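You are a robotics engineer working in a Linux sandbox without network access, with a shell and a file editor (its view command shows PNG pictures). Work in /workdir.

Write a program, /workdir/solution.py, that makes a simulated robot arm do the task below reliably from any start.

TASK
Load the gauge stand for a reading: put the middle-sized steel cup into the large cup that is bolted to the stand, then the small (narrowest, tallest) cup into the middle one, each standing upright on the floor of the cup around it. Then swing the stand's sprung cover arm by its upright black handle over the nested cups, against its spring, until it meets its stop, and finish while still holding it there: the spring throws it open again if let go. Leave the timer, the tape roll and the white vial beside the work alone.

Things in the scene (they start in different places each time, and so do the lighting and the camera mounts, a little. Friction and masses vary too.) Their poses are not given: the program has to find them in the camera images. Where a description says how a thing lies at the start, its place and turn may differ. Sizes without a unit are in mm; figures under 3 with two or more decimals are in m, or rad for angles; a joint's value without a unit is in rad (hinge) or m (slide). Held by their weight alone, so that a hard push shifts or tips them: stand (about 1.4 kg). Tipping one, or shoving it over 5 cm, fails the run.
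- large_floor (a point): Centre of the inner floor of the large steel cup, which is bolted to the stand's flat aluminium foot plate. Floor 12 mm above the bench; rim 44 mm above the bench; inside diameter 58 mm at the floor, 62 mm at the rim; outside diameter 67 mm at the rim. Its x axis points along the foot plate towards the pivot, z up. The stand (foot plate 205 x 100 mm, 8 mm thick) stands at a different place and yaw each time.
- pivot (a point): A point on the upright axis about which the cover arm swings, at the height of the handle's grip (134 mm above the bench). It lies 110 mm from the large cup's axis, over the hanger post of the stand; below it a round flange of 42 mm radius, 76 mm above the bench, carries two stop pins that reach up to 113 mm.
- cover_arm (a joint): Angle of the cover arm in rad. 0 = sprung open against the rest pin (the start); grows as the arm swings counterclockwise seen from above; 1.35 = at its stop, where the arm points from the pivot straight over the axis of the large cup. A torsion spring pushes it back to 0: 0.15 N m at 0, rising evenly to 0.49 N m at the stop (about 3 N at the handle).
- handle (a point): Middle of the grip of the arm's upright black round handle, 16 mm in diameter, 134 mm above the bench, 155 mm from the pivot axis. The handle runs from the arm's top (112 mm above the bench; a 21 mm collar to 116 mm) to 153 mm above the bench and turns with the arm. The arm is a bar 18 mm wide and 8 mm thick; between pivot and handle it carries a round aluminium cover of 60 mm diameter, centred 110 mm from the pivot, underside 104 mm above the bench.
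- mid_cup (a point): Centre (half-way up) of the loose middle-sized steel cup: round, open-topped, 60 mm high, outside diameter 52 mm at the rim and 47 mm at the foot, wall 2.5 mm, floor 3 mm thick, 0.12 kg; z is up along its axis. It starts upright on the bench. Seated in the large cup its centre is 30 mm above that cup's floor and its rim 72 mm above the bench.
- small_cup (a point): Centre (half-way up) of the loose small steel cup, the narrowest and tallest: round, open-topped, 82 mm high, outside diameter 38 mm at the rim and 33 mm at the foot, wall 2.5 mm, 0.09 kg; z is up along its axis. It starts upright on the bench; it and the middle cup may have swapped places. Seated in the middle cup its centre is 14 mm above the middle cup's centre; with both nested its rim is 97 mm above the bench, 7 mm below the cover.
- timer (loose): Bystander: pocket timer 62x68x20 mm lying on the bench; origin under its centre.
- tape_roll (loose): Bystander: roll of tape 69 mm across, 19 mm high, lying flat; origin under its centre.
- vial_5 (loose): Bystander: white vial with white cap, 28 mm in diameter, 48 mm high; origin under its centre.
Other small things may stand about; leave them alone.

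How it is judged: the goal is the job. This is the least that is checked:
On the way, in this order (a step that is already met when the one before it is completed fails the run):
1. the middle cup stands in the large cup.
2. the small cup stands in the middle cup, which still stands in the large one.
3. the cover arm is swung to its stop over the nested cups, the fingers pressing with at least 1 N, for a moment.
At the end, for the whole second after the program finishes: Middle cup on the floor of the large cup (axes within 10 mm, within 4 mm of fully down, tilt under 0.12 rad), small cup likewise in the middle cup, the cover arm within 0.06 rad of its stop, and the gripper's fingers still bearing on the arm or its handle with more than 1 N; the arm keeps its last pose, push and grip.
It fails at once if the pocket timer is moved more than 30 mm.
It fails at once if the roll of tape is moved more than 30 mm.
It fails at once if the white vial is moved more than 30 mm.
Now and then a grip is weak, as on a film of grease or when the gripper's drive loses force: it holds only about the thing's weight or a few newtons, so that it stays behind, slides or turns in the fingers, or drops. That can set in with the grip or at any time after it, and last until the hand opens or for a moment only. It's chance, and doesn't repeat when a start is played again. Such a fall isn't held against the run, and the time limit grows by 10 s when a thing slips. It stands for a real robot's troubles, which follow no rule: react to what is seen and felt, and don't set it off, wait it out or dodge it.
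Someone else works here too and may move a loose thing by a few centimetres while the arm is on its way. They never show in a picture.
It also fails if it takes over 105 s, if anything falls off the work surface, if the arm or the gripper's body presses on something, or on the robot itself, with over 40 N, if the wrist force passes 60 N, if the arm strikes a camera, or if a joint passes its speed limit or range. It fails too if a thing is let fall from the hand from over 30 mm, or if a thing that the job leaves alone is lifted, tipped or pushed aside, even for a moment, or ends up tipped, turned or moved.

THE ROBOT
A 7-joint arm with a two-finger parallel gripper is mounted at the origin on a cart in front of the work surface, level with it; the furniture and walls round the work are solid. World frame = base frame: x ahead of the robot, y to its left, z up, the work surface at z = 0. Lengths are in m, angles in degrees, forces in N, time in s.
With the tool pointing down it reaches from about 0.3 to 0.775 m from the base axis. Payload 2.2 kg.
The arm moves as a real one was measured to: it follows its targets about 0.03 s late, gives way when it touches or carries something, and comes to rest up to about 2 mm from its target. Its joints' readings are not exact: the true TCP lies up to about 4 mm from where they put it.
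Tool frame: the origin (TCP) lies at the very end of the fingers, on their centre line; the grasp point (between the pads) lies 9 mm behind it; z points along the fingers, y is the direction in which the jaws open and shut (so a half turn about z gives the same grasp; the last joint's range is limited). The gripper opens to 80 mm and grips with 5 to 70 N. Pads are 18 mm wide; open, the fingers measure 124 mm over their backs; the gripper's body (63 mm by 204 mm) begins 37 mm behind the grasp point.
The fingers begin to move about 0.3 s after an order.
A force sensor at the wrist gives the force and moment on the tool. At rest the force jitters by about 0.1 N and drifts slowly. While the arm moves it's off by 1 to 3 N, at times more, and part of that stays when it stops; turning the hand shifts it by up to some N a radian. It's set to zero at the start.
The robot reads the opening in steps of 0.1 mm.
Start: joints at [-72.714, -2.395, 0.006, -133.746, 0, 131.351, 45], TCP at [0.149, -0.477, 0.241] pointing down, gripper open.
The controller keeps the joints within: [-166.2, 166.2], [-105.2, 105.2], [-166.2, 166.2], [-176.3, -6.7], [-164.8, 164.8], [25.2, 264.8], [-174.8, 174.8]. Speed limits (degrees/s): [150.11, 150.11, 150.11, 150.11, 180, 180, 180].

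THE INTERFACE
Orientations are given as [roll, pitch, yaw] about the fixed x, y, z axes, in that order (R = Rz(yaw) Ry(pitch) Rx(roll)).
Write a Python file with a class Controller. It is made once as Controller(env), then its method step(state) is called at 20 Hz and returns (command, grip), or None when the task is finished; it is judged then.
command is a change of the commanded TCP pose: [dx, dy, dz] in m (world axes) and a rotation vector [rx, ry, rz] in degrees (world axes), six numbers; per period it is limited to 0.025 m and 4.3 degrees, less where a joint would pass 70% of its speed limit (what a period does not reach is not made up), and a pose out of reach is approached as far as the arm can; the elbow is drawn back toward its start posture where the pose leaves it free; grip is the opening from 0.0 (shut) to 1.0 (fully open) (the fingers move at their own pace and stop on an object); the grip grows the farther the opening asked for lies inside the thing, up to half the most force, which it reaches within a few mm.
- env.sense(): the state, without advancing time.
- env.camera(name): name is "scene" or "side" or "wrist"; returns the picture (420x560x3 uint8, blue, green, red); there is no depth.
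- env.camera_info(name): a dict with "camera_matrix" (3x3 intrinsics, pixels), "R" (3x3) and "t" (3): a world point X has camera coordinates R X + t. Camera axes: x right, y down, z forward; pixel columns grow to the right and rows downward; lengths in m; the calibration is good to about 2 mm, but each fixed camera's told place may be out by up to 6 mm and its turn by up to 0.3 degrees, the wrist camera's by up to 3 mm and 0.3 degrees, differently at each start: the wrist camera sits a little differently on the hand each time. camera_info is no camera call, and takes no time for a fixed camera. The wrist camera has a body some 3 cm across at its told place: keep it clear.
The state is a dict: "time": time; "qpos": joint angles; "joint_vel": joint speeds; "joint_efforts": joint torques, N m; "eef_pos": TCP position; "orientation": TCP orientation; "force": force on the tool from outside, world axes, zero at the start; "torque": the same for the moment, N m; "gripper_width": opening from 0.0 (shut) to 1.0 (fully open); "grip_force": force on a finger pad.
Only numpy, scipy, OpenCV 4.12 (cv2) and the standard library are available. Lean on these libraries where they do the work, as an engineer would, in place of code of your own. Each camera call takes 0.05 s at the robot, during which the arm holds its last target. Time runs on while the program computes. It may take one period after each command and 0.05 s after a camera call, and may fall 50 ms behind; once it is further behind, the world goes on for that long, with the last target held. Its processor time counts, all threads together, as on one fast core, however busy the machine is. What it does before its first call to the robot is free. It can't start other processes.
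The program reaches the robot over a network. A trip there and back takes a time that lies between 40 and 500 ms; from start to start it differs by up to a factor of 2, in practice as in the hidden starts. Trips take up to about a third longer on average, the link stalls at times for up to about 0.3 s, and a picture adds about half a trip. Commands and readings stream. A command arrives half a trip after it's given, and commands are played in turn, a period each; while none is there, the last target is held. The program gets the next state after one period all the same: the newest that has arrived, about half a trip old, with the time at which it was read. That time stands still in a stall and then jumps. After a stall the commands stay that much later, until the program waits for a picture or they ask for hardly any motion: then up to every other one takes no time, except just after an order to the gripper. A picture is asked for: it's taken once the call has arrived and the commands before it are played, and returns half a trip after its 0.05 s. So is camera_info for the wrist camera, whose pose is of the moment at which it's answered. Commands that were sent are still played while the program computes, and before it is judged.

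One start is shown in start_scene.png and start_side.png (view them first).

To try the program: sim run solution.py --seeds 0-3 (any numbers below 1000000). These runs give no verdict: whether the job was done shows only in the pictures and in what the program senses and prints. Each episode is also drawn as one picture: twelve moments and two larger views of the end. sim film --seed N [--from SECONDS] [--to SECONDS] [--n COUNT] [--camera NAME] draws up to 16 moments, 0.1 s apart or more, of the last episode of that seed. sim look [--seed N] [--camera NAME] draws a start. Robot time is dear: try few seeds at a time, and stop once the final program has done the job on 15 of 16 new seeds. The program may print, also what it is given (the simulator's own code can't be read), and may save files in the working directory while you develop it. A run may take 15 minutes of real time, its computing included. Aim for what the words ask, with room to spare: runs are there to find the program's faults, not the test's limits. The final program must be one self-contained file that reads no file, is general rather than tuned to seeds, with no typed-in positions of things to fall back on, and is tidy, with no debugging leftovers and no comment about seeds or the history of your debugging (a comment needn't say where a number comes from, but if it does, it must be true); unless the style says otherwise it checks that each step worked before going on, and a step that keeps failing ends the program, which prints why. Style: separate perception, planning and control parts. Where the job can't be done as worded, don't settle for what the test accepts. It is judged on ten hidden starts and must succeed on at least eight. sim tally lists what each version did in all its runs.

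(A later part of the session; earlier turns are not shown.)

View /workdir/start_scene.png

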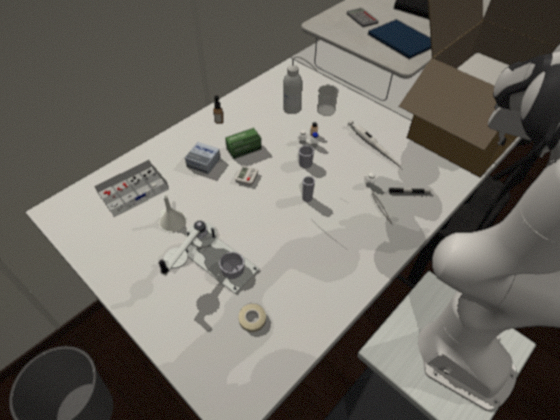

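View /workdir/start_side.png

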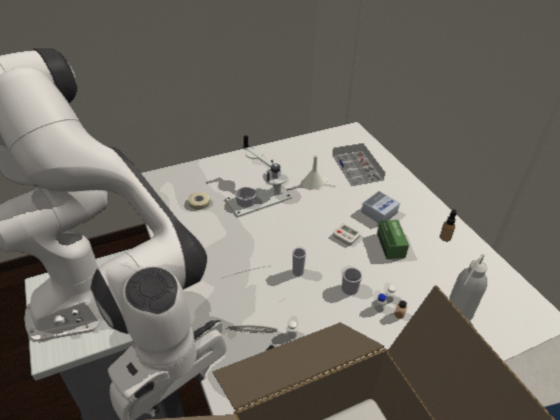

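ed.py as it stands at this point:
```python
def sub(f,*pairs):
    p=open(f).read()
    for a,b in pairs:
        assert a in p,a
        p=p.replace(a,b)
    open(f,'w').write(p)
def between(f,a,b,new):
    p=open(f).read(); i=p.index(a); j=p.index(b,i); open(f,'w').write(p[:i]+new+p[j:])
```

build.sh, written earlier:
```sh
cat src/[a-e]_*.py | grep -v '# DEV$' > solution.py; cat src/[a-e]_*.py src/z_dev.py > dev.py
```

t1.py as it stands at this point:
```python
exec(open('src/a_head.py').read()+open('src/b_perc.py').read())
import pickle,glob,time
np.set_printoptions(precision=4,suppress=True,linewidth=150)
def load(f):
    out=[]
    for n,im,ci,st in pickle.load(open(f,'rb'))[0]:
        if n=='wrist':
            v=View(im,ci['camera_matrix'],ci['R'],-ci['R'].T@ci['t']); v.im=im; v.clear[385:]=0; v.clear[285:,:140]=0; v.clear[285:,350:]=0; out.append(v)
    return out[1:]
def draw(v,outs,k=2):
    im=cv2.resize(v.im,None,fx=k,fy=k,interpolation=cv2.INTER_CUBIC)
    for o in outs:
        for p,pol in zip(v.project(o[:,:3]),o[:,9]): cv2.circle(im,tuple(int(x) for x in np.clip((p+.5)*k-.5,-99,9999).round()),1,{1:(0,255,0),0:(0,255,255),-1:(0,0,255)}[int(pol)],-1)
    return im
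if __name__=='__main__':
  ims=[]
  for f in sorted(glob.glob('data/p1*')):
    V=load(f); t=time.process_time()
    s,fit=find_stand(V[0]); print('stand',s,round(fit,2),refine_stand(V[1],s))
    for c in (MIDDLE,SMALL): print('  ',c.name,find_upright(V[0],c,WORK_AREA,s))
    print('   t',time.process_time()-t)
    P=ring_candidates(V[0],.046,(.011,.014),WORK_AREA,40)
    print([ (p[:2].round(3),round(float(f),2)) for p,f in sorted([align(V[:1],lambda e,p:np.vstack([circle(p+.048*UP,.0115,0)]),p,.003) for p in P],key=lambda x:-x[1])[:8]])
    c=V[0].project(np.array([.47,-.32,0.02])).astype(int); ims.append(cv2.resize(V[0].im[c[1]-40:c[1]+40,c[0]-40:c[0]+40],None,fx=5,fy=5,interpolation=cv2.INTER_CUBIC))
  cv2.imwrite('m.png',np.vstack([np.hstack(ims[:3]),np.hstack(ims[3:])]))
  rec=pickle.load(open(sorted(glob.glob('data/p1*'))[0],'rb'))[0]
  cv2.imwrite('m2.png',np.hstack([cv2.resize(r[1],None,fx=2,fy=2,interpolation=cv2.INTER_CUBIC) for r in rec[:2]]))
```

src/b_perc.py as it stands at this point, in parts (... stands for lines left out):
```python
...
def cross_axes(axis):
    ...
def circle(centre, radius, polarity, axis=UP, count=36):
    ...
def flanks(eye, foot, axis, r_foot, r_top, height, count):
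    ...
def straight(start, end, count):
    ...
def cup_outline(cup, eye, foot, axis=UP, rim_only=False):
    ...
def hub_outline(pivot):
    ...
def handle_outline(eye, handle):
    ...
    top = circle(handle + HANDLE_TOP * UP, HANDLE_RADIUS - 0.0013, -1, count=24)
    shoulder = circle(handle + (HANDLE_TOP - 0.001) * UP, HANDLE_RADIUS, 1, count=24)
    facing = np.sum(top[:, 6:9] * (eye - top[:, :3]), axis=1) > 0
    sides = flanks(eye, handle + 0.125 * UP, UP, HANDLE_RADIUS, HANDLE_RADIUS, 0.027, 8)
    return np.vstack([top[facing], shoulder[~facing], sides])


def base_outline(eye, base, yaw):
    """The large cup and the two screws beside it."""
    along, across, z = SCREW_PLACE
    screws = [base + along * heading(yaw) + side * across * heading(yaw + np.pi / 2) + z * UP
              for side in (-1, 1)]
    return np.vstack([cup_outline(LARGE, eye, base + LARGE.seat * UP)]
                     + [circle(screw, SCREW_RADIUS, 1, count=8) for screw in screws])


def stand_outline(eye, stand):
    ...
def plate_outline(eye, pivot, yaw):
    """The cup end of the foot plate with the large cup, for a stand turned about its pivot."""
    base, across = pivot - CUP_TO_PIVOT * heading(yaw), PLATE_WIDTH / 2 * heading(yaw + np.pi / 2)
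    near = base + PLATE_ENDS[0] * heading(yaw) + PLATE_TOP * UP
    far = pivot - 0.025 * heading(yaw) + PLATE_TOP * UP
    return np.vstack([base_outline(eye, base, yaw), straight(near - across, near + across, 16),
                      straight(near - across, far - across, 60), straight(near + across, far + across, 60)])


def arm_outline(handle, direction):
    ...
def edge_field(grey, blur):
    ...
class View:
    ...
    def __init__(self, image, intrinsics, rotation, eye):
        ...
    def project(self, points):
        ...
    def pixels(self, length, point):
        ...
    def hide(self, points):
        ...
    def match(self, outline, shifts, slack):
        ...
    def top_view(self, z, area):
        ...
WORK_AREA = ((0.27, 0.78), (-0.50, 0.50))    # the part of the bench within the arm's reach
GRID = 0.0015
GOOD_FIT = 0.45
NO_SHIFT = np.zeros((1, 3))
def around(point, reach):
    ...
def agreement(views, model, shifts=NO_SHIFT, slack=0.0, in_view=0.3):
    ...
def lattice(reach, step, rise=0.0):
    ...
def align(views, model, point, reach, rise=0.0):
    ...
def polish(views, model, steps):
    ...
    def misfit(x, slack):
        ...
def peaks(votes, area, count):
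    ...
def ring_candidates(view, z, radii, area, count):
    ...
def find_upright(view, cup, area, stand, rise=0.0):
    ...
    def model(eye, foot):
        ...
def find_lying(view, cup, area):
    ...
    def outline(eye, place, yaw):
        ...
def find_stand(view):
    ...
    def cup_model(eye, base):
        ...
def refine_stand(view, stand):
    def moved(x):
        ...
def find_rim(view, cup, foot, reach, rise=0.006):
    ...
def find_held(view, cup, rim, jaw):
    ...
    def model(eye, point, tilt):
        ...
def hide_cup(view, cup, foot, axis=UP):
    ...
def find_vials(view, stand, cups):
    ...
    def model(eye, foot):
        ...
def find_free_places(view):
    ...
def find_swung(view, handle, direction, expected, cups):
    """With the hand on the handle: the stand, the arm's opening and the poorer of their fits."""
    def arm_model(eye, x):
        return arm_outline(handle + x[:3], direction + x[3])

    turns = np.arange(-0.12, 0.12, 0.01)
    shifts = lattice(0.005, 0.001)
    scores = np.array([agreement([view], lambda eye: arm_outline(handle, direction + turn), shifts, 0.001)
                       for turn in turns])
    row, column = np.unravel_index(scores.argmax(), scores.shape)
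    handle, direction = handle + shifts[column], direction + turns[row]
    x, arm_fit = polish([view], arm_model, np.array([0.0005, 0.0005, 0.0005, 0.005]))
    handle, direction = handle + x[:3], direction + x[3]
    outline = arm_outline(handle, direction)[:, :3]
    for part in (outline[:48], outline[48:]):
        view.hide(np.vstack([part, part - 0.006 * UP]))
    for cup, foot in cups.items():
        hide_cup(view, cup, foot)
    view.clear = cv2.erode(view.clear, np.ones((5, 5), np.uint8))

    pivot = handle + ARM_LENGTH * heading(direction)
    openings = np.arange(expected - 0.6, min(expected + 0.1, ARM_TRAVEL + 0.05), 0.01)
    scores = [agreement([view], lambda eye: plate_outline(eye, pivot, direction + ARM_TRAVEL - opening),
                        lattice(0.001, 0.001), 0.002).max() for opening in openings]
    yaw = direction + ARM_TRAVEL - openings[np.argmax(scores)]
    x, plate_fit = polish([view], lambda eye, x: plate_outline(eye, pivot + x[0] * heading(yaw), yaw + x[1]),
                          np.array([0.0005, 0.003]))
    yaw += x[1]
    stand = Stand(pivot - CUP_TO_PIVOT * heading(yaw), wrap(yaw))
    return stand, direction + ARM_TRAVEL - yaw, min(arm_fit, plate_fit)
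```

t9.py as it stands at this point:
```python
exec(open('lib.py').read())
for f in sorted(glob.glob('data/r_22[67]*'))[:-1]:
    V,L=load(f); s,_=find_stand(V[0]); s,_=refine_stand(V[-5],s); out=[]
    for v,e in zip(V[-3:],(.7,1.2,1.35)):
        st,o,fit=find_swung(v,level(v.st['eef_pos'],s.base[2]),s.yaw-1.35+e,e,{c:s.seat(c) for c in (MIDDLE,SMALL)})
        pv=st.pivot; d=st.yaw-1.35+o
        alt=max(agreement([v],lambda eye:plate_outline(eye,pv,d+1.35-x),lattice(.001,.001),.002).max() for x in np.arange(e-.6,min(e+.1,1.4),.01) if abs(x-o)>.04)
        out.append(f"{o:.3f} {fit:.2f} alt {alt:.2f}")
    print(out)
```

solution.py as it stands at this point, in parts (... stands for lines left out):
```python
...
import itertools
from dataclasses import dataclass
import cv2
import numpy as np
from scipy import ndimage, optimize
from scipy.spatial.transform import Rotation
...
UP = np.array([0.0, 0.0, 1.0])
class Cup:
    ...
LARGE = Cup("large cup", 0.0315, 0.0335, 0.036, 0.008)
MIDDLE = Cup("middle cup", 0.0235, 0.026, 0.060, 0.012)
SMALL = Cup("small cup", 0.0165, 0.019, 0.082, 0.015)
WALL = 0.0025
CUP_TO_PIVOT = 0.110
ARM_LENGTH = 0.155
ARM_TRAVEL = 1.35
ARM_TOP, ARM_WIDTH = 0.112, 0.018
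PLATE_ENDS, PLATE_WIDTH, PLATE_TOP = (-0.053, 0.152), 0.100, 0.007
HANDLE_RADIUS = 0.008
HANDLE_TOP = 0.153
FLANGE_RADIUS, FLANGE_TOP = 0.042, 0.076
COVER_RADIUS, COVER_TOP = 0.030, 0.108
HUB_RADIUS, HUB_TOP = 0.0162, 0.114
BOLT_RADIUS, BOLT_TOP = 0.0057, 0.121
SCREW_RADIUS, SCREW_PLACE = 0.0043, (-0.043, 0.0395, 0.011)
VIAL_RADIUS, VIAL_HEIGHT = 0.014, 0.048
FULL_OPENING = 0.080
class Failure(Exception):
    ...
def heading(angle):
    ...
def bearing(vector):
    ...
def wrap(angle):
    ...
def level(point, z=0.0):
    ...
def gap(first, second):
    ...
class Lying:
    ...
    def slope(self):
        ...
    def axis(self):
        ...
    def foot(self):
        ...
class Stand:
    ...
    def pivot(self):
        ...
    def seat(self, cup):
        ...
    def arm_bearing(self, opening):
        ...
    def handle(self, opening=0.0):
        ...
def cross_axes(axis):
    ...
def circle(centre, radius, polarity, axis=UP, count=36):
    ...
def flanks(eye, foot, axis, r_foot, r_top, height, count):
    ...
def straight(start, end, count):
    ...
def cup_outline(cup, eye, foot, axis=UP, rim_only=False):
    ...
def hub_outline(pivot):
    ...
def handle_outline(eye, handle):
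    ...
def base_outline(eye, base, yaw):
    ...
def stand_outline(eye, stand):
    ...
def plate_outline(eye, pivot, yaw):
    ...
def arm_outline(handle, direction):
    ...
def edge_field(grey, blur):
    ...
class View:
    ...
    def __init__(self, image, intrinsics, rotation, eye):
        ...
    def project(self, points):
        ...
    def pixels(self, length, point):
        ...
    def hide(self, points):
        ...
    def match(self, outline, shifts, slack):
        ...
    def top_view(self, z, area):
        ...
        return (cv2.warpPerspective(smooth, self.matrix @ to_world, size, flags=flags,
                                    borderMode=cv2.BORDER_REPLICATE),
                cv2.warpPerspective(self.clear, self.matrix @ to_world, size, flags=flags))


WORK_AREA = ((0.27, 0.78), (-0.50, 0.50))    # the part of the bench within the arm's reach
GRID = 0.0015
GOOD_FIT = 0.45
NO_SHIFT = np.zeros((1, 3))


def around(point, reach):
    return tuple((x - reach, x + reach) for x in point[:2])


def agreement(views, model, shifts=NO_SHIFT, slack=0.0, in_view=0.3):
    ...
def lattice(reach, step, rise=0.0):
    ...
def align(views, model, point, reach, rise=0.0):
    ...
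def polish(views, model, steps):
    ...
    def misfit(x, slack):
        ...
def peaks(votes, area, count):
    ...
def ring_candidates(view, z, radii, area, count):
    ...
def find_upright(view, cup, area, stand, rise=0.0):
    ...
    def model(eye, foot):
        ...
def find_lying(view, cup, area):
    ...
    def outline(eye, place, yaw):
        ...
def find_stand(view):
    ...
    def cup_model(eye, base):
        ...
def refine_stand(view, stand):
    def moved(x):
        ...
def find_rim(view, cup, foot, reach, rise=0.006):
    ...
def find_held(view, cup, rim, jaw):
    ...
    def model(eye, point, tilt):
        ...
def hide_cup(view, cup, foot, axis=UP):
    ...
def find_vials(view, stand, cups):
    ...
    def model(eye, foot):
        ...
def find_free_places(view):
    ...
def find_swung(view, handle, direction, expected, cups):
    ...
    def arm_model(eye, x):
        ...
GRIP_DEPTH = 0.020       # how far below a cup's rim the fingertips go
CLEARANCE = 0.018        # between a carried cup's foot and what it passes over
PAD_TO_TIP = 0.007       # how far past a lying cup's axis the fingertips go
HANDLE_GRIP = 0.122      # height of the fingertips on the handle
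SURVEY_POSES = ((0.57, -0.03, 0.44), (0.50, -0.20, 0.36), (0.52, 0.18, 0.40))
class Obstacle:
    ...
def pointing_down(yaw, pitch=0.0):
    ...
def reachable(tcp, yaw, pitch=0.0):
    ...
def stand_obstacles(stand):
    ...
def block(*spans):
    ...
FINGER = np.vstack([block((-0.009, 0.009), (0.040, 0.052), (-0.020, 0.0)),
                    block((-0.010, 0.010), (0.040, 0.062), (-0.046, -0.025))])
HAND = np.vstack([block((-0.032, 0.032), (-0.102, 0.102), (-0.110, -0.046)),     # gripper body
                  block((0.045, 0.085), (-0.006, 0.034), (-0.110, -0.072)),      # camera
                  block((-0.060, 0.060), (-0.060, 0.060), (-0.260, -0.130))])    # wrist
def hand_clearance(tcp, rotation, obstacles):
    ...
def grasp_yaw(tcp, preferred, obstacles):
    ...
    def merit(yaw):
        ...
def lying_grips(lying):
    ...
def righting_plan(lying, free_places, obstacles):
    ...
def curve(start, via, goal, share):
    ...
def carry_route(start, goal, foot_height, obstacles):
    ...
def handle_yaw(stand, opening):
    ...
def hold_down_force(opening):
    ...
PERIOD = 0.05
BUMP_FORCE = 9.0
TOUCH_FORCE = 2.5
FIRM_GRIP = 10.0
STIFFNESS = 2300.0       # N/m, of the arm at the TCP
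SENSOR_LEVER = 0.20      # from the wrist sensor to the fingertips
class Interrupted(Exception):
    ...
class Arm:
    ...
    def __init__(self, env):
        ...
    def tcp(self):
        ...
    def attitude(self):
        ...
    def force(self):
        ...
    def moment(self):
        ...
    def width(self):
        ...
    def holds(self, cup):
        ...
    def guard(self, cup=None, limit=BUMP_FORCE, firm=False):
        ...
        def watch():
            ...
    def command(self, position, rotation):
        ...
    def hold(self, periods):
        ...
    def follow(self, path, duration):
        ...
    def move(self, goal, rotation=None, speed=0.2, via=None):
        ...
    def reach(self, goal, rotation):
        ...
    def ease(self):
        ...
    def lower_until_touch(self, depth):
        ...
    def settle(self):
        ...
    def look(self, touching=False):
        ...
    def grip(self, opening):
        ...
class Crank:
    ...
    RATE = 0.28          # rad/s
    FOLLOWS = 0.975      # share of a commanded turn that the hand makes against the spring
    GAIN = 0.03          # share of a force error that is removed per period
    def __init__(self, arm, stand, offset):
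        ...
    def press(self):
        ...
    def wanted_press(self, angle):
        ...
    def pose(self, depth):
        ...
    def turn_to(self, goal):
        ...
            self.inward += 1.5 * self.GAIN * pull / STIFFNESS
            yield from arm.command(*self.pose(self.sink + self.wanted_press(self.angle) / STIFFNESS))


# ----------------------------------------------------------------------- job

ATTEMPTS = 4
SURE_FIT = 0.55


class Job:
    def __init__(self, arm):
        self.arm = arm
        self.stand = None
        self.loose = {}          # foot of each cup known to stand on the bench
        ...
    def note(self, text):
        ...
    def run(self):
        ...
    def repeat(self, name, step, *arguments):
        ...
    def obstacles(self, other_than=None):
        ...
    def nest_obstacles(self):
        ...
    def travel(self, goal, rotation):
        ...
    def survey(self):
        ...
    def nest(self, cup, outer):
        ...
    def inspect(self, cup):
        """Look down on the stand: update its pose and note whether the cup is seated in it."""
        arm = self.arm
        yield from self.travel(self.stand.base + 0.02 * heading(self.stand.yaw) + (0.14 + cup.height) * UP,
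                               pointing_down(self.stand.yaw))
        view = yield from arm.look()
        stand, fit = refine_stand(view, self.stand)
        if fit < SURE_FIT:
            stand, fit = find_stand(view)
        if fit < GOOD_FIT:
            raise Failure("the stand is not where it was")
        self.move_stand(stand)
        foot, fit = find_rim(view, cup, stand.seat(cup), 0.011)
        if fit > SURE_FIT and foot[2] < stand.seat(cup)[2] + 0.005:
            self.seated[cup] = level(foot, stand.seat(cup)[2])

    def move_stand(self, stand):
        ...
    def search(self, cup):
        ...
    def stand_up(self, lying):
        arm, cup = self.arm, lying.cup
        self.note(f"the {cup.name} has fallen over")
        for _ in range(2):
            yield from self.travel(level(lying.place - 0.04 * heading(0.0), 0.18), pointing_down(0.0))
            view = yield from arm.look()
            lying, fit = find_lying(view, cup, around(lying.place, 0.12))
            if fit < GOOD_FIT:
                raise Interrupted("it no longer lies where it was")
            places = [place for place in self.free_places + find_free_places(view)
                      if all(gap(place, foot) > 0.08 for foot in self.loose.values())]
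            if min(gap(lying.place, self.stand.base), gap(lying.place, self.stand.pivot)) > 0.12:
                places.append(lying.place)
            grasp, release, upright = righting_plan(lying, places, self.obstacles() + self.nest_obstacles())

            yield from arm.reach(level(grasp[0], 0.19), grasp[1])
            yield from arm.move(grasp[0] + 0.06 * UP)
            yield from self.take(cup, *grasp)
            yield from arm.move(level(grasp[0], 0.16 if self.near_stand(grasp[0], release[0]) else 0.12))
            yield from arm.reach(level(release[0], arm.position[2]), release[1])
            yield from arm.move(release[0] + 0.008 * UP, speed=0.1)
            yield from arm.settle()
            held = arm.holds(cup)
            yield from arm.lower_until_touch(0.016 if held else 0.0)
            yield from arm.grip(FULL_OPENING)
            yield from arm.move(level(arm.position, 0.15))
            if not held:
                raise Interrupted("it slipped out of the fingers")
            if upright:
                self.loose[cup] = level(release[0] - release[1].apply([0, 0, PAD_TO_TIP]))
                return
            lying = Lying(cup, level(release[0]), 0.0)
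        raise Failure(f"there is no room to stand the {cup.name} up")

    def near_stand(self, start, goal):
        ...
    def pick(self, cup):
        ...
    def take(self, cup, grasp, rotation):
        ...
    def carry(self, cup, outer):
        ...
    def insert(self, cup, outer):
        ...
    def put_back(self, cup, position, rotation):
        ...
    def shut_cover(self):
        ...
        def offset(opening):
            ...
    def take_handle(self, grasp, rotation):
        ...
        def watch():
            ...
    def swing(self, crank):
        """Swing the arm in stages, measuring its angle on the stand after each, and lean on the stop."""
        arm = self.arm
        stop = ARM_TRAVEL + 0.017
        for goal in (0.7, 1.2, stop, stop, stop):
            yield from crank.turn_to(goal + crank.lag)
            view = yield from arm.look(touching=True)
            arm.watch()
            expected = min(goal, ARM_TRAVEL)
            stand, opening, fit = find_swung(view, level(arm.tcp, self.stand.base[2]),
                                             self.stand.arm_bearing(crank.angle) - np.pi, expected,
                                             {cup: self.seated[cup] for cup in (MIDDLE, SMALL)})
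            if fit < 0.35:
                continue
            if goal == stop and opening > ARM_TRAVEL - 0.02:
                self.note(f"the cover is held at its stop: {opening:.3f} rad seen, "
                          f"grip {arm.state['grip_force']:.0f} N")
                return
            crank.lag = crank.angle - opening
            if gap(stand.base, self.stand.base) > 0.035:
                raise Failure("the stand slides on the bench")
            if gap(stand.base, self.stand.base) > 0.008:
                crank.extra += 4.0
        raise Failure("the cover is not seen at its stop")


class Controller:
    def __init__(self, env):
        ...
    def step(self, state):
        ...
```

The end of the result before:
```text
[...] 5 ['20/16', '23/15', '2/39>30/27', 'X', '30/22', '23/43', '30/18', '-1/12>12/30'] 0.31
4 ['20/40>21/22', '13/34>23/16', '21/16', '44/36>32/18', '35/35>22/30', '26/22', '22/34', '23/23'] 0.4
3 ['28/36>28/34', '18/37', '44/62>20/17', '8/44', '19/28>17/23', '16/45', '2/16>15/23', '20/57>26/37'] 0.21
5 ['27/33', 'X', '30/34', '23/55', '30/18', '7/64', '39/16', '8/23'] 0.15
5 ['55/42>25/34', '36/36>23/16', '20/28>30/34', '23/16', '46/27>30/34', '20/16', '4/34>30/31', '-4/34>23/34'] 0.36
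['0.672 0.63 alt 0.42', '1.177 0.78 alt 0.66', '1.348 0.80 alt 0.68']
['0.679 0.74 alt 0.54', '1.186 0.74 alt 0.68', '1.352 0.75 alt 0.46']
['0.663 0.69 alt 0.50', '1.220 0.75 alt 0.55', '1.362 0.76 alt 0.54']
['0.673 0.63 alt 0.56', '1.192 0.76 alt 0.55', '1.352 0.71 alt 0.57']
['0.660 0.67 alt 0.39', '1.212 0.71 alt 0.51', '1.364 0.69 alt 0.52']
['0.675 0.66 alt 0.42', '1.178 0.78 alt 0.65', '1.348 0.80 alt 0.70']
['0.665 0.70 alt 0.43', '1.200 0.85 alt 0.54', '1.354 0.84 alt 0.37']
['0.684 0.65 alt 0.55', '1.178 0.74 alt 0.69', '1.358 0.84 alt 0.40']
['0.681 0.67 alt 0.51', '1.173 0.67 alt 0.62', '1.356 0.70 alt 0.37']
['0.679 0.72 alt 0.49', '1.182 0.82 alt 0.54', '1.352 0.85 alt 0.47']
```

```bash
cd /workdir; python3 - <<'E'
from ed import *
sub('src/b_perc.py',("def base_outline(eye, base, yaw):","def base_outline(eye, base, yaw, screw_points=8):"),("SCREW_RADIUS, 1, count=8)","SCREW_RADIUS, 1, count=screw_points)"),
("base_outline(eye, base, yaw), straight(near - across, near + across, 16)","base_outline(eye, base, yaw, 30), straight(near - across, near + across, 30)"),
("far - across, 60), straight(near + across, far + across, 60)","far - across, 50), straight(near + across, far + across, 50)"),
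("lattice(0.001, 0.001), 0.002).max() for","lattice(0.001, 0.001), 0.002, 0.2).max() for"))
E
sh build.sh; sed -i 's/lattice(.001,.001),.002).max()/lattice(.001,.001),.002,.2).max()/; s/out.append(f"{o:.3f} {fit:.2f} alt {alt:.2f}")/me=agreement([v],lambda eye:plate_outline(eye,pv,st.yaw),lattice(.001,.001),.002,.2).max(); out.append(f"{o:.3f} {fit:.2f} | {me:.2f} alt {alt:.2f}")/' t9.py; python3 t9.py
```

```text
['0.673 0.74 | 0.82 alt 0.41', '1.178 0.78 | 0.98 alt 0.54', '1.348 0.80 | 0.89 alt 0.69']
['0.680 0.74 | 0.90 alt 0.49', '1.186 0.74 | 0.97 alt 0.56', '1.352 0.75 | 0.98 alt 0.43']
['0.675 0.70 | 0.73 alt 0.39', '1.207 0.79 | 0.78 alt 0.56', '1.346 0.70 | 0.80 alt 0.64']
['0.672 0.63 | 0.68 alt 0.47', '1.176 0.70 | 0.79 alt 0.53', '1.352 0.71 | 0.87 alt 0.48']
['0.662 0.68 | 0.69 alt 0.38', '1.200 0.71 | 0.88 alt 0.46', '1.363 0.68 | 0.82 alt 0.49']
['0.673 0.75 | 0.80 alt 0.40', '1.178 0.78 | 0.96 alt 0.53', '1.348 0.80 | 0.87 alt 0.71']
['0.665 0.76 | 0.84 alt 0.38', '1.199 0.85 | 0.91 alt 0.39', '1.354 0.84 | 0.97 alt 0.33']
['0.686 0.68 | 0.78 alt 0.48', '1.177 0.74 | 0.89 alt 0.54', '1.357 0.84 | 0.95 alt 0.38']
['0.682 0.70 | 0.80 alt 0.46', '1.174 0.67 | 0.90 alt 0.51', '1.356 0.70 | 1.11 alt 0.34']
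['0.679 0.76 | 0.79 alt 0.44', '1.182 0.82 | 1.04 alt 0.43', '1.352 0.85 | 1.07 alt 0.43']
```

```bash
cd /workdir; python3 - <<'E'
from ed import *
sub('src/e_job.py',("if fit < 0.35:","if fit < GOOD_FIT:"),("SURE_FIT = 0.55\n",""))
sub('src/b_perc.py',("GOOD_FIT = 0.45\n","GOOD_FIT = 0.45          # enough for a thing that is where it was expected\nSURE_FIT = 0.55          # enough for a thing that was searched for\n"))
E
sh build.sh; (cat dev.py; echo "WHICH,DIST='middle cup',.09"; cat drop_tail.py) > e3.py
F="grep -v -e stands.in -e drawn -e Stand( -e target -e held.\[ -e lowered"
sim run e3.py --seeds 18 | $F; awk 'length>115{print FILENAME": "FNR}' solution.py; sed -n '/^# -* planning/,$p' solution.py | head -340
```

```bash
cd /workdir; sed -n '/^# -* job/,$p' solution.py
```

```text
seed 18: stopped at 56.82 s: the arm or the gripper's body pressed on something with over 40 N (gripper body/arm wrist3 on carton_open_c8) (56.82 s, 2.96 s of it while the program computed)
  peaks (forces smoothed over 0.04 s; joint_speed as a share of its limit): {'wrist_N': 45.16, 'joint_speed': 0.57}; upsets: ['cup_mid was moved 35 mm at 5.5 s']
  printed:
      3.7 s  middle cup [ 0.4626 -0.0206  0.    ] 0.66
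      3.7 s  small cup [ 0.4925 -0.393   0.    ] 0.81
      6.7 s  hover middle cup yaw 0.27 [ 0.4906 -0.008   0.0024] 0.91
     10.8 s  hover middle cup yaw -1.65 [ 0.4925 -0.0041  0.0028] 0.83
     12.9 s  gripped 0.0496 34.8
     17.2 s  middle cup: it slipped out of the fingers
     18.6 s  seated [ 0.0078 -0.0026  0.008 ] 0.48
     20.1 s  search [ 0.4831  0.1443 -0.002 ] 0.33
     20.1 s  lying [ 0.4471  0.0078 -0.0014] 4.85 1.01
     20.1 s  the middle cup has fallen over
     22.8 s  lying [0.4474 0.0064 0.0011] 4.84 0.93
     22.8 s  plan [ 0.4485 -0.0025  0.0214] [180.     -45.      97.1508] [ 0.4596 -0.1647  0.0388] [180.      42.6141  97.1508] True
     29.3 s  gripped 0.0508 34.9
     43.0 s  hover middle cup yaw -0.26 [ 0.4579 -0.1645  0.0028] 0.91
     45.1 s  gripped 0.0509 35.0
     54.7 s  seated [ 0.0018 -0.0004 -0.001 ] 0.77
1 run
solution.py: 650
# ------------------------------------------------------------------ planning

GRIP_DEPTH = 0.020       # how far below a cup's rim the fingertips go
CLEARANCE = 0.018        # between a carried cup's foot and what it passes over
PAD_TO_TIP = 0.007       # how far past a lying cup's axis the fingertips go
HANDLE_GRIP = 0.122      # height of the fingertips on the handle
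SURVEY_POSES = ((0.57, -0.03, 0.44), (0.50, -0.20, 0.36), (0.52, 0.18, 0.40))


@dataclass
class Obstacle:
    """An upright cylinder on the bench."""
    place: np.ndarray
    radius: float
    height: float


def pointing_down(yaw, pitch=0.0):
    """The camera is on the side of `yaw`; a positive pitch points the fingers that way."""
    return Rotation.from_euler("xyz", [np.pi, -pitch, yaw])


def reachable(tcp, yaw, pitch=0.0):
    """Whether the last joint stays in range and, for a leaning hand, the arm neither folds nor stretches."""
    turn = np.degrees(yaw - bearing(tcp))
    if pitch == 0:
        return -110 < turn < 160
    wrist = np.linalg.norm(level(tcp) - 0.21 * np.sin(pitch) * heading(yaw))
    return -90 < turn < 150 and 0.40 < wrist < 0.73


def stand_obstacles(stand):
    cover = stand.pivot + CUP_TO_PIVOT * heading(stand.arm_bearing(0.0))
    return [Obstacle(stand.pivot, FLANGE_RADIUS, BOLT_TOP),
            Obstacle((stand.pivot + cover) / 2, COVER_RADIUS, ARM_TOP),
            Obstacle(cover, COVER_RADIUS, ARM_TOP),
            Obstacle(stand.handle(), 0.011, HANDLE_TOP)]


def block(*spans):
    """Points that fill a box with these (low, high) spans."""
    axes = [np.linspace(low, high, int((high - low) / 0.015) + 2) for low, high in spans]
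    return np.stack(np.meshgrid(*axes), axis=-1).reshape(-1, 3)


FINGER = np.vstack([block((-0.009, 0.009), (0.040, 0.052), (-0.020, 0.0)),
                    block((-0.010, 0.010), (0.040, 0.062), (-0.046, -0.025))])
HAND = np.vstack([block((-0.032, 0.032), (-0.102, 0.102), (-0.110, -0.046)),     # gripper body
                  block((0.045, 0.085), (-0.006, 0.034), (-0.110, -0.072)),      # camera
                  block((-0.060, 0.060), (-0.060, 0.060), (-0.260, -0.130))])    # wrist


def hand_clearance(tcp, rotation, obstacles):
    """Least distance of the open hand from the obstacles, and of all but its fingers from the bench."""
    body = tcp + rotation.apply(HAND)
    points = np.vstack([body, tcp + rotation.apply(FINGER), tcp + rotation.apply(FINGER * [1, -1, 1])])
    return min([body[:, 2].min()]
               + [np.maximum(np.linalg.norm(points[:, :2] - o.place[:2], axis=1) - o.radius,
                             points[:, 2] - o.height).min() for o in obstacles])


def grasp_yaw(tcp, preferred, obstacles):
    """The hand yaw nearest to `preferred` that leaves room around the hand."""
    def merit(yaw):
        return min(hand_clearance(tcp, pointing_down(yaw), obstacles), 0.02) - 0.004 * abs(yaw - preferred)

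    yaws = preferred + np.radians(np.arange(-90, 91, 10))
    return max((yaw for yaw in yaws if reachable(tcp, yaw)), key=merit)


def lying_grips(lying):
    """Ways to grip a lying cup, as (hand yaw, side, lean, distance of the grip from its foot).

    A positive lean is over the cup's mouth; the hand's pitch is side * lean.
    """
    top, middle = lying.cup.height - 0.016, lying.cup.height / 2
    for side, facing in ((1, lying.yaw + np.pi), (-1, lying.yaw)):
        for lean, along in ((45, top), (35, top), (0, top), (0, middle), (-40, middle)):
            yield wrap(facing - 0.5) + 0.5, side, np.radians(lean), along


def righting_plan(lying, free_places, obstacles):
    """Hand poses to grip a lying cup and to set it down again, and whether it then stands.

    The hand leans over the cup's mouth to grip, and the other way to set it upright. Where
    there is no room for that, the cup is only taken out and laid down somewhere freer.
    """
    tip = [0, 0, PAD_TO_TIP]
    plans = []
    for yaw, side, lean, along in lying_grips(lying):
        grip, centre = pointing_down(yaw, side * lean), lying.foot + along * lying.axis
        room = hand_clearance(centre + grip.apply(tip), grip, obstacles)
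        if room < -0.008 or not reachable(centre, yaw, side * lean):
            continue
        upright = lean > 0
        pitch = side * (lean + lying.slope - np.pi / 2 if upright else lean)
        height = along if upright else centre[2] - lying.place[2]
        for place, turn in itertools.product(free_places, np.radians(np.arange(-120, 121, 30))):
            release, target = pointing_down(yaw + turn, pitch), level(place, height)
            pitches = [pitch] if upright else [pitch, side * np.pi / 4]
            if all(reachable(target, yaw + turn, each) for each in pitches):
                use = min(hand_clearance(target, pointing_down(yaw + turn, each), obstacles) for each in pitches)
                merit = (min(room, 0.02) + min(use, 0.02) + 0.02 * upright + 0.03 * (min(room, use) > 0.003)
                         - 0.002 * abs(turn) - 0.02 * gap(place, lying.place))
                plans.append((merit, (centre + grip.apply(tip), grip), (target + release.apply(tip), release), upright))
    if not plans:
        raise Failure(f"the {lying.cup.name} lies where the hand cannot get at it")
    return max(plans, key=lambda plan: plan[0])[1:]


def curve(start, via, goal, share):
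    return (1 - share) ** 2 * start + 2 * share * (1 - share) * via + share ** 2 * goal


def carry_route(start, goal, foot_height, obstacles):
    """A bend point and a foot height for a route that passes round tall things, or else over them."""
    shares = np.linspace(0, 1, 30)[:, None]
    side = heading(bearing(goal - start) + np.pi / 2)
    bends = [start + along * (goal - start) + offset * side
             for offset in sorted(np.arange(-0.20, 0.21, 0.02), key=abs) for along in (0.5, 0.2, 0.8)]
    for height in sorted({foot_height, *(o.height + CLEARANCE for o in obstacles)}):
        tall = [o for o in obstacles if o.height + CLEARANCE > height]
        for via in bends if height >= foot_height else []:
            route = curve(start, via, goal, shares)[:, :2]
            reach = np.linalg.norm(route, axis=1)
            if reach.min() < min(0.39, reach[0], reach[-1]) - 0.01 or reach.max() > max(0.70, reach[0]) + 0.01:
                continue
            distances = [np.linalg.norm(route - o.place[:2], axis=1) - o.radius for o in tall]
            margins = [0.11 if o.height > height + 0.075 else 0.062 for o in tall]     # body, fingers
            if all(d.min() >= min(margin, d[0] - 0.002, d[-1] - 0.002) for d, margin in zip(distances, margins)):
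                return via, height
    raise Failure("no route to the stand")


def handle_yaw(stand, opening):
    """Hand yaw with the camera towards the pivot and the pads square to the handle's motion."""
    yaw = wrap(stand.yaw) - ARM_TRAVEL + opening
    least = np.pi / 4 + bearing(stand.handle(opening)) - np.radians(158)
    return max(yaw, least)


def hold_down_force(opening):
    """Downward force on the handle, in N. The spring alone would drag the stand over the bench.

    It is small while the handle is far out beside the foot plate, where more would tip the stand.
    """
    return np.interp(opening, (0.0, 0.25, 0.5, 0.75, 1.0), (2.5, 4.5, 8.0, 13.0, 18.0))


# ------------------------------------------------------------------- control
# The methods that take robot time are generators of (command, grip), one per period.

PERIOD = 0.05
BUMP_FORCE = 9.0
TOUCH_FORCE = 2.5
FIRM_GRIP = 10.0
STIFFNESS = 2300.0       # N/m, of the arm at the TCP
SENSOR_LEVER = 0.20      # from the wrist sensor to the fingertips


class Interrupted(Exception):
    """A step did not go as planned and has to be done again."""


class Arm:
    """Keeps the commanded pose, and turns paths into commands."""

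    def __init__(self, env):
        self.env = env
        info = env.camera_info("wrist")
        self.state = env.sense()
        self.position, self.rotation = self.tcp, self.attitude
        self.opening = FULL_OPENING
        self.watch = None
        self.intrinsics = np.array(info["camera_matrix"])
        to_camera = np.array(info["R"])
        self.camera_rotation = to_camera @ self.rotation.as_matrix()
        self.camera_place = self.rotation.inv().apply(-to_camera.T @ info["t"] - self.position)

    @property
    def tcp(self):
        return np.array(self.state["eef_pos"])

    @property
    def attitude(self):
        return Rotation.from_euler("xyz", self.state["orientation"], degrees=True)

    @property
    def force(self):
        return np.array(self.state["force"])

    @property
    def moment(self):
        """In the tool frame."""
        return self.attitude.inv().apply(self.state["torque"])

    @property
    def width(self):
        return self.state["gripper_width"] * FULL_OPENING

    def holds(self, cup):
        return abs(self.width - (2 * cup.rim - 0.001)) < 0.005

    def guard(self, cup=None, limit=BUMP_FORCE, firm=False):
        """From now on, interrupt when the hand meets something or loses its hold on the cup."""
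        rest = self.force

        def watch():
            if cup and not self.holds(cup):
                raise Interrupted("it slipped out of the fingers")
            if firm and self.state["grip_force"] < FIRM_GRIP:
                raise Interrupted("the grip is weak")
            if np.linalg.norm(self.force - rest) > limit:
                raise Interrupted("the hand met something")

        self.watch = watch

    def command(self, position, rotation):
        turn = (rotation * self.rotation.inv()).as_rotvec(degrees=True)
        change = np.r_[position - self.position, turn]
        self.position, self.rotation = position, rotation
        yield change, self.opening / FULL_OPENING
        if self.watch:
            self.watch()

    def hold(self, periods):
        for _ in range(periods):
            yield from self.command(self.position, self.rotation)

    def follow(self, path, duration):
        """Run along `path(share) -> (position, rotation)`, starting and ending smoothly."""
        count = max(int(np.ceil(duration / PERIOD)), 4)
        for share in np.arange(1, count + 1) / count:
            yield from self.command(*path((1 - np.cos(np.pi * share)) / 2))

    def move(self, goal, rotation=None, speed=0.2, via=None):
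        """Go to a pose at this mean speed, straight or on a curve drawn towards `via`."""
        start, initial = self.position, self.rotation
        via = (start + goal) / 2 if via is None else via
        turn = np.zeros(3) if rotation is None else (rotation * initial.inv()).as_rotvec()
        length = np.mean([np.linalg.norm(via - start) + np.linalg.norm(goal - via), np.linalg.norm(goal - start)])
        turning = np.hypot(turn[2] / 0.8, np.hypot(turn[0], turn[1]) / 0.55)
        duration = max(length / speed, np.sqrt(length / 0.2), turning)
        yield from self.follow(lambda share: (curve(start, via, goal, share),
                                              Rotation.from_rotvec(share * turn) * initial), duration)

    def reach(self, goal, rotation):
        """Move through free space, and make up what the joints' speed limits cut off on the way."""
        for _ in range(3):
            yield from self.move(goal, rotation)
            yield from self.settle()
            if np.linalg.norm(self.tcp - goal) < 0.002 and (self.attitude * rotation.inv()).magnitude() < 0.015:
                return
            self.position, self.rotation = self.tcp, self.attitude

    def ease(self):
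        """Take back what was commanded beyond the pose that the hand has reached."""
        self.watch = None
        yield from self.settle()
        yield from self.move(self.tcp)

    def lower_until_touch(self, depth):
        """Sink slowly by up to `depth`, until something is felt from below."""
        rest, floor = self.force[2], self.position[2] - depth
        while self.position[2] > floor and self.force[2] - rest < TOUCH_FORCE:
            yield from self.command(self.position - 0.005 * PERIOD * UP, self.rotation)
        yield from self.settle()

    def settle(self):
        """Wait until all commands have been played, and read the state after them."""
        yield from self.hold(3)
        self.env.camera_info("wrist")
        self.state = self.env.sense()
        if self.watch:
            self.watch()

    def look(self, touching=False):
        """Take a wrist picture at rest. Unless the hand touches something, moves count from there."""
        yield from self.hold(3)
        image = self.env.camera("wrist")
        self.state = self.env.sense()
        tcp, attitude = self.tcp, self.attitude
        if not touching:
            self.position, self.rotation = tcp, attitude
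        view = View(image, self.intrinsics, self.camera_rotation @ attitude.inv().as_matrix(),
                    tcp + attitude.apply(self.camera_place))
        view.clear[int(0.87 * len(view.clear)):] = 0          # the gripper's body
        if self.opening == FULL_OPENING:
            finger = np.array([(x, self.width / 2 + y, z) for x in (-0.011, 0.011)
                               for y, z in ((-0.002, 0), (0.017, 0), (0, -0.05), (0.04, -0.05))])
            for side in (-1, 1):
                view.hide(tcp + attitude.apply(finger * [1, side, 1]))
        return view

    def grip(self, opening):
        """Order an opening and wait until the fingers have come to rest."""
        self.opening = opening
        yield from self.hold(7)
        yield from self.settle()
        deadline = self.state["time"] + 3.0
        width, since = self.width, self.state["time"]
        while self.state["time"] < min(since + 0.12, deadline):
            yield from self.hold(1)
            if abs(self.width - width) > 0.0003:
                width, since = self.width, self.state["time"]


class Crank:
    """Turns the gripped handle about the pivot, bearing down on it and yielding along the arm.

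    Sideways force is taken from the wrist's moment, which drifts less than its force in a turn.
    """
    RATE = 0.28          # rad/s
    FOLLOWS = 0.975      # share of a commanded turn that the hand makes against the spring
    GAIN = 0.03          # share of a force error that is removed per period

    def __init__(self, arm, stand, offset):
        self.arm, self.stand, self.offset = arm, stand, offset
        self.rest_force, self.rest_moment = arm.force[2], arm.moment[1]
        self.angle = 0.0         # commanded
        self.lag = 0.0           # of the cover arm behind the command, as last seen
        self.extra = 0.0         # N, added to the downward force
        self.sink = self.inward = 0.0

    @property
    def press(self):
        return self.arm.force[2] - self.rest_force

    def wanted_press(self, angle):
        return hold_down_force(angle - self.lag) + self.extra

    def pose(self, depth):
        outward = heading(self.stand.arm_bearing(self.angle))
        return (self.stand.handle(self.angle) + self.offset(self.angle) + (HANDLE_GRIP - depth) * UP
                - self.inward * outward), pointing_down(handle_yaw(self.stand, self.FOLLOWS * self.angle))

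    def turn_to(self, goal):
        """Forward motion waits while the downward force falls short."""
        arm, rate = self.arm, 0.0
        deadline = arm.state["time"] + 4.0 + abs(goal - self.angle) / (0.5 * self.RATE)
```

```text
# ----------------------------------------------------------------------- job

ATTEMPTS = 4


class Job:
    def __init__(self, arm):
        self.arm = arm
        self.stand = None
        self.loose = {}          # foot of each cup known to stand on the bench
        self.seated = {}         # foot of each cup known to stand in the stand
        self.free_places = []    # where a cup may be set down
        self.vials = []
        self.skew = 0.0          # how far off the jaws' middle the camera sees a gripped thing

    def note(self, text):
        print(f"{self.arm.state['time']:5.1f} s  {text}")

    def run(self):
        try:
            yield from self.survey()
            yield from self.repeat("middle cup", self.nest, MIDDLE, LARGE)
            yield from self.repeat("small cup", self.nest, SMALL, MIDDLE)
            yield from self.repeat("cover", self.shut_cover)
        except Failure as failure:
            self.note(f"giving up: {failure}")

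    def repeat(self, name, step, *arguments):
        for _ in range(ATTEMPTS):
            try:
                return (yield from step(*arguments))
            except Interrupted as reason:
                self.arm.watch = None
                self.note(f"{name}: {reason}")
        raise Failure(f"the step with the {name} failed {ATTEMPTS} times")

    def obstacles(self, other_than=None):
        return (stand_obstacles(self.stand)
                + [Obstacle(place, VIAL_RADIUS, VIAL_HEIGHT) for place in self.vials]
                + [Obstacle(foot, cup.rim, cup.height) for cup, foot in self.loose.items() if cup != other_than])

    def nest_obstacles(self):
        return [Obstacle(foot, cup.rim, cup.seat + cup.height) for cup, foot in self.seated.items()]

    def travel(self, goal, rotation):
        """Take the empty hand to a pose, passing above whatever is in the way."""
        arm = self.arm
        line = np.linspace(arm.position, goal, 20)
        height = 0.02 + max([0.095] + [o.height for o in self.obstacles() + self.nest_obstacles()
                                      if min(gap(point, o.place) for point in line) < o.radius + 0.07])
        if arm.position[2] < height - 0.002:
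            yield from arm.move(level(arm.position, height))
        yield from arm.move(level(goal, max(goal[2], height)), rotation, 0.25)
        if goal[2] < height:
            yield from arm.move(goal)

    def survey(self):
        arm = self.arm
        for pose in map(np.array, SURVEY_POSES):
            yield from arm.move(pose, pointing_down(0.0), 0.25, via=level(arm.position, pose[2]))
            view = yield from arm.look()
            if self.stand is None:
                stand, fit = find_stand(view)
                if fit < SURE_FIT:
                    continue
                self.stand, self.seated[LARGE] = stand, stand.seat(LARGE)
            for cup in (MIDDLE, SMALL):
                foot, fit = find_upright(view, cup, WORK_AREA, self.stand)
                if fit > SURE_FIT:
                    self.loose[cup] = foot
            if len(self.loose) == 2:
                self.vials = find_vials(view, self.stand, self.loose)
                self.free_places = [*self.loose.values(), *find_free_places(view)]
                return
        raise Failure("the stand or a cup is not to be seen")

    # The cups

    def nest(self, cup, outer):
        if cup not in self.loose:
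            yield from self.search(cup)
        if cup not in self.seated:
            origin = yield from self.pick(cup)
            try:
                yield from self.carry(cup, outer)
                yield from self.insert(cup, outer)
            except Interrupted:
                yield from self.put_back(cup, *origin)
                raise
            yield from self.inspect(cup)
        if cup not in self.seated:
            raise Interrupted(f"it does not stand in the {outer.name}")
        self.note(f"the {cup.name} stands in the {outer.name}")

    def inspect(self, cup):
        """Look down on the stand: update its pose and note whether the cup is seated in it."""
        arm = self.arm
        yield from self.travel(self.stand.base + 0.02 * heading(self.stand.yaw) + (0.14 + cup.height) * UP,
                               pointing_down(self.stand.yaw))
        view = yield from arm.look()
        stand, fit = refine_stand(view, self.stand)
        if fit < SURE_FIT:
            stand, fit = find_stand(view)
        if fit < GOOD_FIT:
            raise Failure("the stand is not where it was")
        self.move_stand(stand)
        foot, fit = find_rim(view, cup, stand.seat(cup), 0.011)
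        if fit > SURE_FIT and foot[2] < stand.seat(cup)[2] + 0.005:
            self.seated[cup] = level(foot, stand.seat(cup)[2])

    def move_stand(self, stand):
        self.seated = {cup: foot + stand.base - self.stand.base for cup, foot in self.seated.items()}
        self.stand = stand

    def search(self, cup):
        """Find a cup that has gone astray, and stand it up if it has fallen over."""
        arm = self.arm
        last = arm.position
        if gap(last, self.stand.base) < 0.05:
            yield from self.inspect(cup)
            if cup in self.seated:
                return
        for pose in (level(last, 0.30), *map(np.array, SURVEY_POSES)):
            yield from self.travel(pose, pointing_down(0.0))
            view = yield from arm.look()
            stand, fit = refine_stand(view, self.stand)
            if fit > SURE_FIT and gap(stand.base, self.stand.base) > 0.004:
                self.move_stand(stand)
            for other, foot in {**self.loose, **self.seated}.items():
                if other != LARGE:
                    hide_cup(view, other, foot)
            foot, fit = find_upright(view, cup, WORK_AREA, self.stand, 0.006)
            if fit > SURE_FIT + 0.1:
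                self.loose[cup] = foot
                return
            lying, lying_fit = find_lying(view, cup, around(last, 0.25))
            if lying_fit > max(fit, SURE_FIT):
                return (yield from self.stand_up(lying))
            if fit > SURE_FIT:
                self.loose[cup] = foot
                return
        raise Failure(f"the {cup.name} is lost")

    def stand_up(self, lying):
        arm, cup = self.arm, lying.cup
        self.note(f"the {cup.name} has fallen over")
        for _ in range(2):
            yield from self.travel(level(lying.place - 0.04 * heading(0.0), 0.18), pointing_down(0.0))
            view = yield from arm.look()
            lying, fit = find_lying(view, cup, around(lying.place, 0.12))
            if fit < GOOD_FIT:
                raise Interrupted("it no longer lies where it was")
            places = [place for place in self.free_places + find_free_places(view)
                      if all(gap(place, foot) > 0.08 for foot in self.loose.values())]
            if min(gap(lying.place, self.stand.base), gap(lying.place, self.stand.pivot)) > 0.12:
                places.append(lying.place)
            grasp, release, upright = righting_plan(lying, places, self.obstacles() + self.nest_obstacles())

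            yield from arm.reach(level(grasp[0], 0.19), grasp[1])
            yield from arm.move(grasp[0] + 0.06 * UP)
            yield from self.take(cup, *grasp)
            yield from arm.move(level(grasp[0], 0.16 if self.near_stand(grasp[0], release[0]) else 0.12))
            yield from arm.reach(level(release[0], arm.position[2]), release[1])
            yield from arm.move(release[0] + 0.008 * UP, speed=0.1)
            yield from arm.settle()
            held = arm.holds(cup)
            yield from arm.lower_until_touch(0.016 if held else 0.0)
            yield from arm.grip(FULL_OPENING)
            yield from arm.move(level(arm.position, 0.15))
            if not held:
                raise Interrupted("it slipped out of the fingers")
            if upright:
                self.loose[cup] = level(release[0] - release[1].apply([0, 0, PAD_TO_TIP]))
                return
            lying = Lying(cup, level(release[0]), 0.0)
        raise Failure(f"there is no room to stand the {cup.name} up")

    def near_stand(self, start, goal):
        return any(gap(point, o.place) < o.radius + 0.10
                   for point in np.linspace(start, goal, 10) for o in stand_obstacles(self.stand))

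    def pick(self, cup):
        """Grip the cup by its top; returns the hand pose at which it was gripped."""
        arm = self.arm
        for _ in range(ATTEMPTS):
            expected = self.loose[cup]
            yaw = grasp_yaw(expected + (cup.height - GRIP_DEPTH) * UP, self.stand.yaw,
                            self.obstacles(cup) + self.nest_obstacles())
            yield from self.travel(expected + (cup.height + 0.025) * UP, pointing_down(yaw))
            view = yield from arm.look()
            foot, fit = find_upright(view, cup, around(expected, 0.09), self.stand, 0.006)
            if fit < SURE_FIT:
                del self.loose[cup]
                raise Interrupted("it is no longer where it was")
            self.loose[cup] = foot
            if gap(foot, arm.position) < 0.010:
                break
        yield from self.take(cup, foot + (cup.height - GRIP_DEPTH) * UP, pointing_down(yaw))
        del self.loose[cup]
        return arm.position, arm.rotation

    def take(self, cup, grasp, rotation):
        """Come down on the cup and close the fingers; back off if that does not give a firm hold."""
        arm = self.arm
        above = arm.position
        try:
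            arm.guard()
            yield from arm.move(grasp, rotation, 0.06, via=level(grasp, above[2] - 0.010))
            yield from arm.settle()
            arm.watch = None
            yield from arm.grip(2 * cup.rim - 0.014)
            if not arm.holds(cup) or arm.state["grip_force"] < FIRM_GRIP:
                raise Interrupted("the fingers have no firm hold on it")
        except Interrupted:
            yield from arm.ease()
            yield from arm.grip(FULL_OPENING)
            yield from arm.move(above)
            raise

    def carry(self, cup, outer):
        """Bring the cup over the one it goes into."""
        arm = self.arm
        hang = cup.height - GRIP_DEPTH
        target = self.seated[outer]
        entry = target[2] + outer.height + CLEARANCE
        via, height = carry_route(level(arm.position), level(target), entry, self.obstacles())
        arm.guard(cup, 2 * BUMP_FORCE, firm=True)
        yield from arm.move(level(arm.position, height + hang), speed=0.1)
        arm.guard(cup, 2 * BUMP_FORCE)
        yield from arm.move(level(target, height + hang), pointing_down(self.stand.yaw), 0.12,
                            via=level(via, height + hang))
        if height > entry:
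            yield from arm.move(level(target, entry + hang), speed=0.1)

    def insert(self, cup, outer):
        """Line the cup up by sight, lower it onto the floor of the outer cup and let go."""
        arm = self.arm
        view = yield from arm.look()
        arm.watch()
        jaw = arm.attitude.apply([0, 1, 0])
        rim, axis, fit = find_held(view, cup, arm.tcp + GRIP_DEPTH * UP, jaw)
        if fit < GOOD_FIT:
            raise Interrupted("it is not seen in the fingers")
        self.skew = np.clip((rim - arm.tcp) @ jaw, -0.003, 0.003)
        foot = rim - cup.height * axis
        hide_cup(view, cup, foot, axis)
        target, fit = find_rim(view, outer, self.seated[outer], 0.008, rise=0.0)
        if fit < GOOD_FIT:
            raise Interrupted(f"the {outer.name} is not seen below it")

        righting = Rotation.from_rotvec(np.cross(axis, UP))
        seat = target + (cup.seat - outer.seat) * UP + righting.apply(arm.tcp - foot)
        yield from arm.move(seat + (target[2] + outer.height + 0.006 - cup.seat) * UP, righting * arm.rotation)
        try:
            arm.guard(cup)
            yield from arm.move(seat + 0.005 * UP, speed=0.05)
            yield from arm.settle()
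            arm.watch = None
            yield from arm.lower_until_touch(0.012)
        except Interrupted:
            # A cup that has slid down in the fingers meets the floor early; that does no harm.
            yield from arm.ease()
            if not arm.holds(cup) or arm.tcp[2] > seat[2] + GRIP_DEPTH:
                raise
        yield from arm.grip(FULL_OPENING)

    def put_back(self, cup, position, rotation):
        """Free the hand after a mishap: a cup that is still held returns to where it stood."""
        arm = self.arm
        yield from arm.ease()
        if arm.holds(cup) and gap(arm.position, position) > 0.010:
            via, height = carry_route(level(arm.position), level(position),
                                      MIDDLE.seat + MIDDLE.height + CLEARANCE, self.obstacles())
            yield from arm.move(level(arm.position, position[2] + height), speed=0.1)
            yield from arm.move(position + height * UP, rotation, 0.15, via=level(via, position[2] + height))
        if arm.holds(cup):
            yield from arm.move(level(position, min(position[2] + GRIP_DEPTH, arm.position[2])), speed=0.1)
            yield from arm.settle()
        if arm.holds(cup):
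            yield from arm.lower_until_touch(arm.position[2] - position[2] + 0.003)
        else:
            yield from arm.move(arm.position + 0.02 * UP)
        yield from arm.grip(FULL_OPENING)

    # The cover

    def shut_cover(self):
        arm, stand = self.arm, self.stand
        above = stand.handle() + (HANDLE_TOP + 0.022) * UP
        yield from self.travel(above, pointing_down(handle_yaw(stand, 0.0)))
        view = yield from arm.look()
        handle, fit = align([view], handle_outline, stand.handle(), 0.008)
        if fit < GOOD_FIT:
            yield from self.inspect(SMALL)
            raise Interrupted("the handle is not where it was")

        def offset(opening):
            return ((handle - stand.handle()) * max(1 - opening / ARM_TRAVEL, 0)
                    + self.skew * heading(handle_yaw(stand, opening) + np.pi / 2))

        crank = Crank(arm, stand, offset)
        try:
            yield from self.take_handle(*crank.pose(0.0))
            yield from self.swing(crank)
        except Interrupted:
            arm.watch = None
            yield from crank.turn_to(min(crank.lag, crank.angle))
            yield from arm.grip(0.05)
            arm.opening = FULL_OPENING
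            yield from arm.move(level(arm.position, above[2]))
            del self.seated[SMALL]
            yield from self.inspect(SMALL)
            if SMALL not in self.seated:
                raise Failure("the cups are no longer nested")
            raise

    def take_handle(self, grasp, rotation):
        arm = self.arm
        arm.opening = 0.04
        arm.guard()
        yield from arm.move(grasp, rotation, 0.06, via=grasp + 0.04 * UP)
        yield from arm.settle()
        arm.watch = None
        yield from arm.grip(2 * HANDLE_RADIUS - 0.0007)

        def watch():
            if abs(arm.width - 2 * HANDLE_RADIUS) > 0.004 or arm.state["grip_force"] < 2.0:
                raise Interrupted("the fingers do not hold the handle")

        watch()
        arm.watch = watch

    def swing(self, crank):
        """Swing the arm in stages, measuring its angle on the stand after each, and lean on the stop."""
        arm = self.arm
        stop = ARM_TRAVEL + 0.017
        for goal in (0.7, 1.2, stop, stop, stop):
            yield from crank.turn_to(goal + crank.lag)
            view = yield from arm.look(touching=True)
            arm.watch()
            expected = min(goal, ARM_TRAVEL)
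            stand, opening, fit = find_swung(view, level(arm.tcp, self.stand.base[2]),
                                             self.stand.arm_bearing(crank.angle) - np.pi, expected,
                                             {cup: self.seated[cup] for cup in (MIDDLE, SMALL)})
            if fit < GOOD_FIT:
                continue
            if goal == stop and opening > ARM_TRAVEL - 0.02:
                self.note(f"the cover is held at its stop: {opening:.3f} rad seen, "
                          f"grip {arm.state['grip_force']:.0f} N")
                return
            crank.lag = crank.angle - opening
            if gap(stand.base, self.stand.base) > 0.035:
                raise Failure("the stand slides on the bench")
            if gap(stand.base, self.stand.base) > 0.008:
                crank.extra += 4.0
        raise Failure("the cover is not seen at its stop")


class Controller:
    def __init__(self, env):
        self.arm = Arm(env)
        self.commands = Job(self.arm).run()

    def step(self, state):
        if state["time"] >= self.arm.state["time"]:
            self.arm.state = state
        return next(self.commands, None)
```

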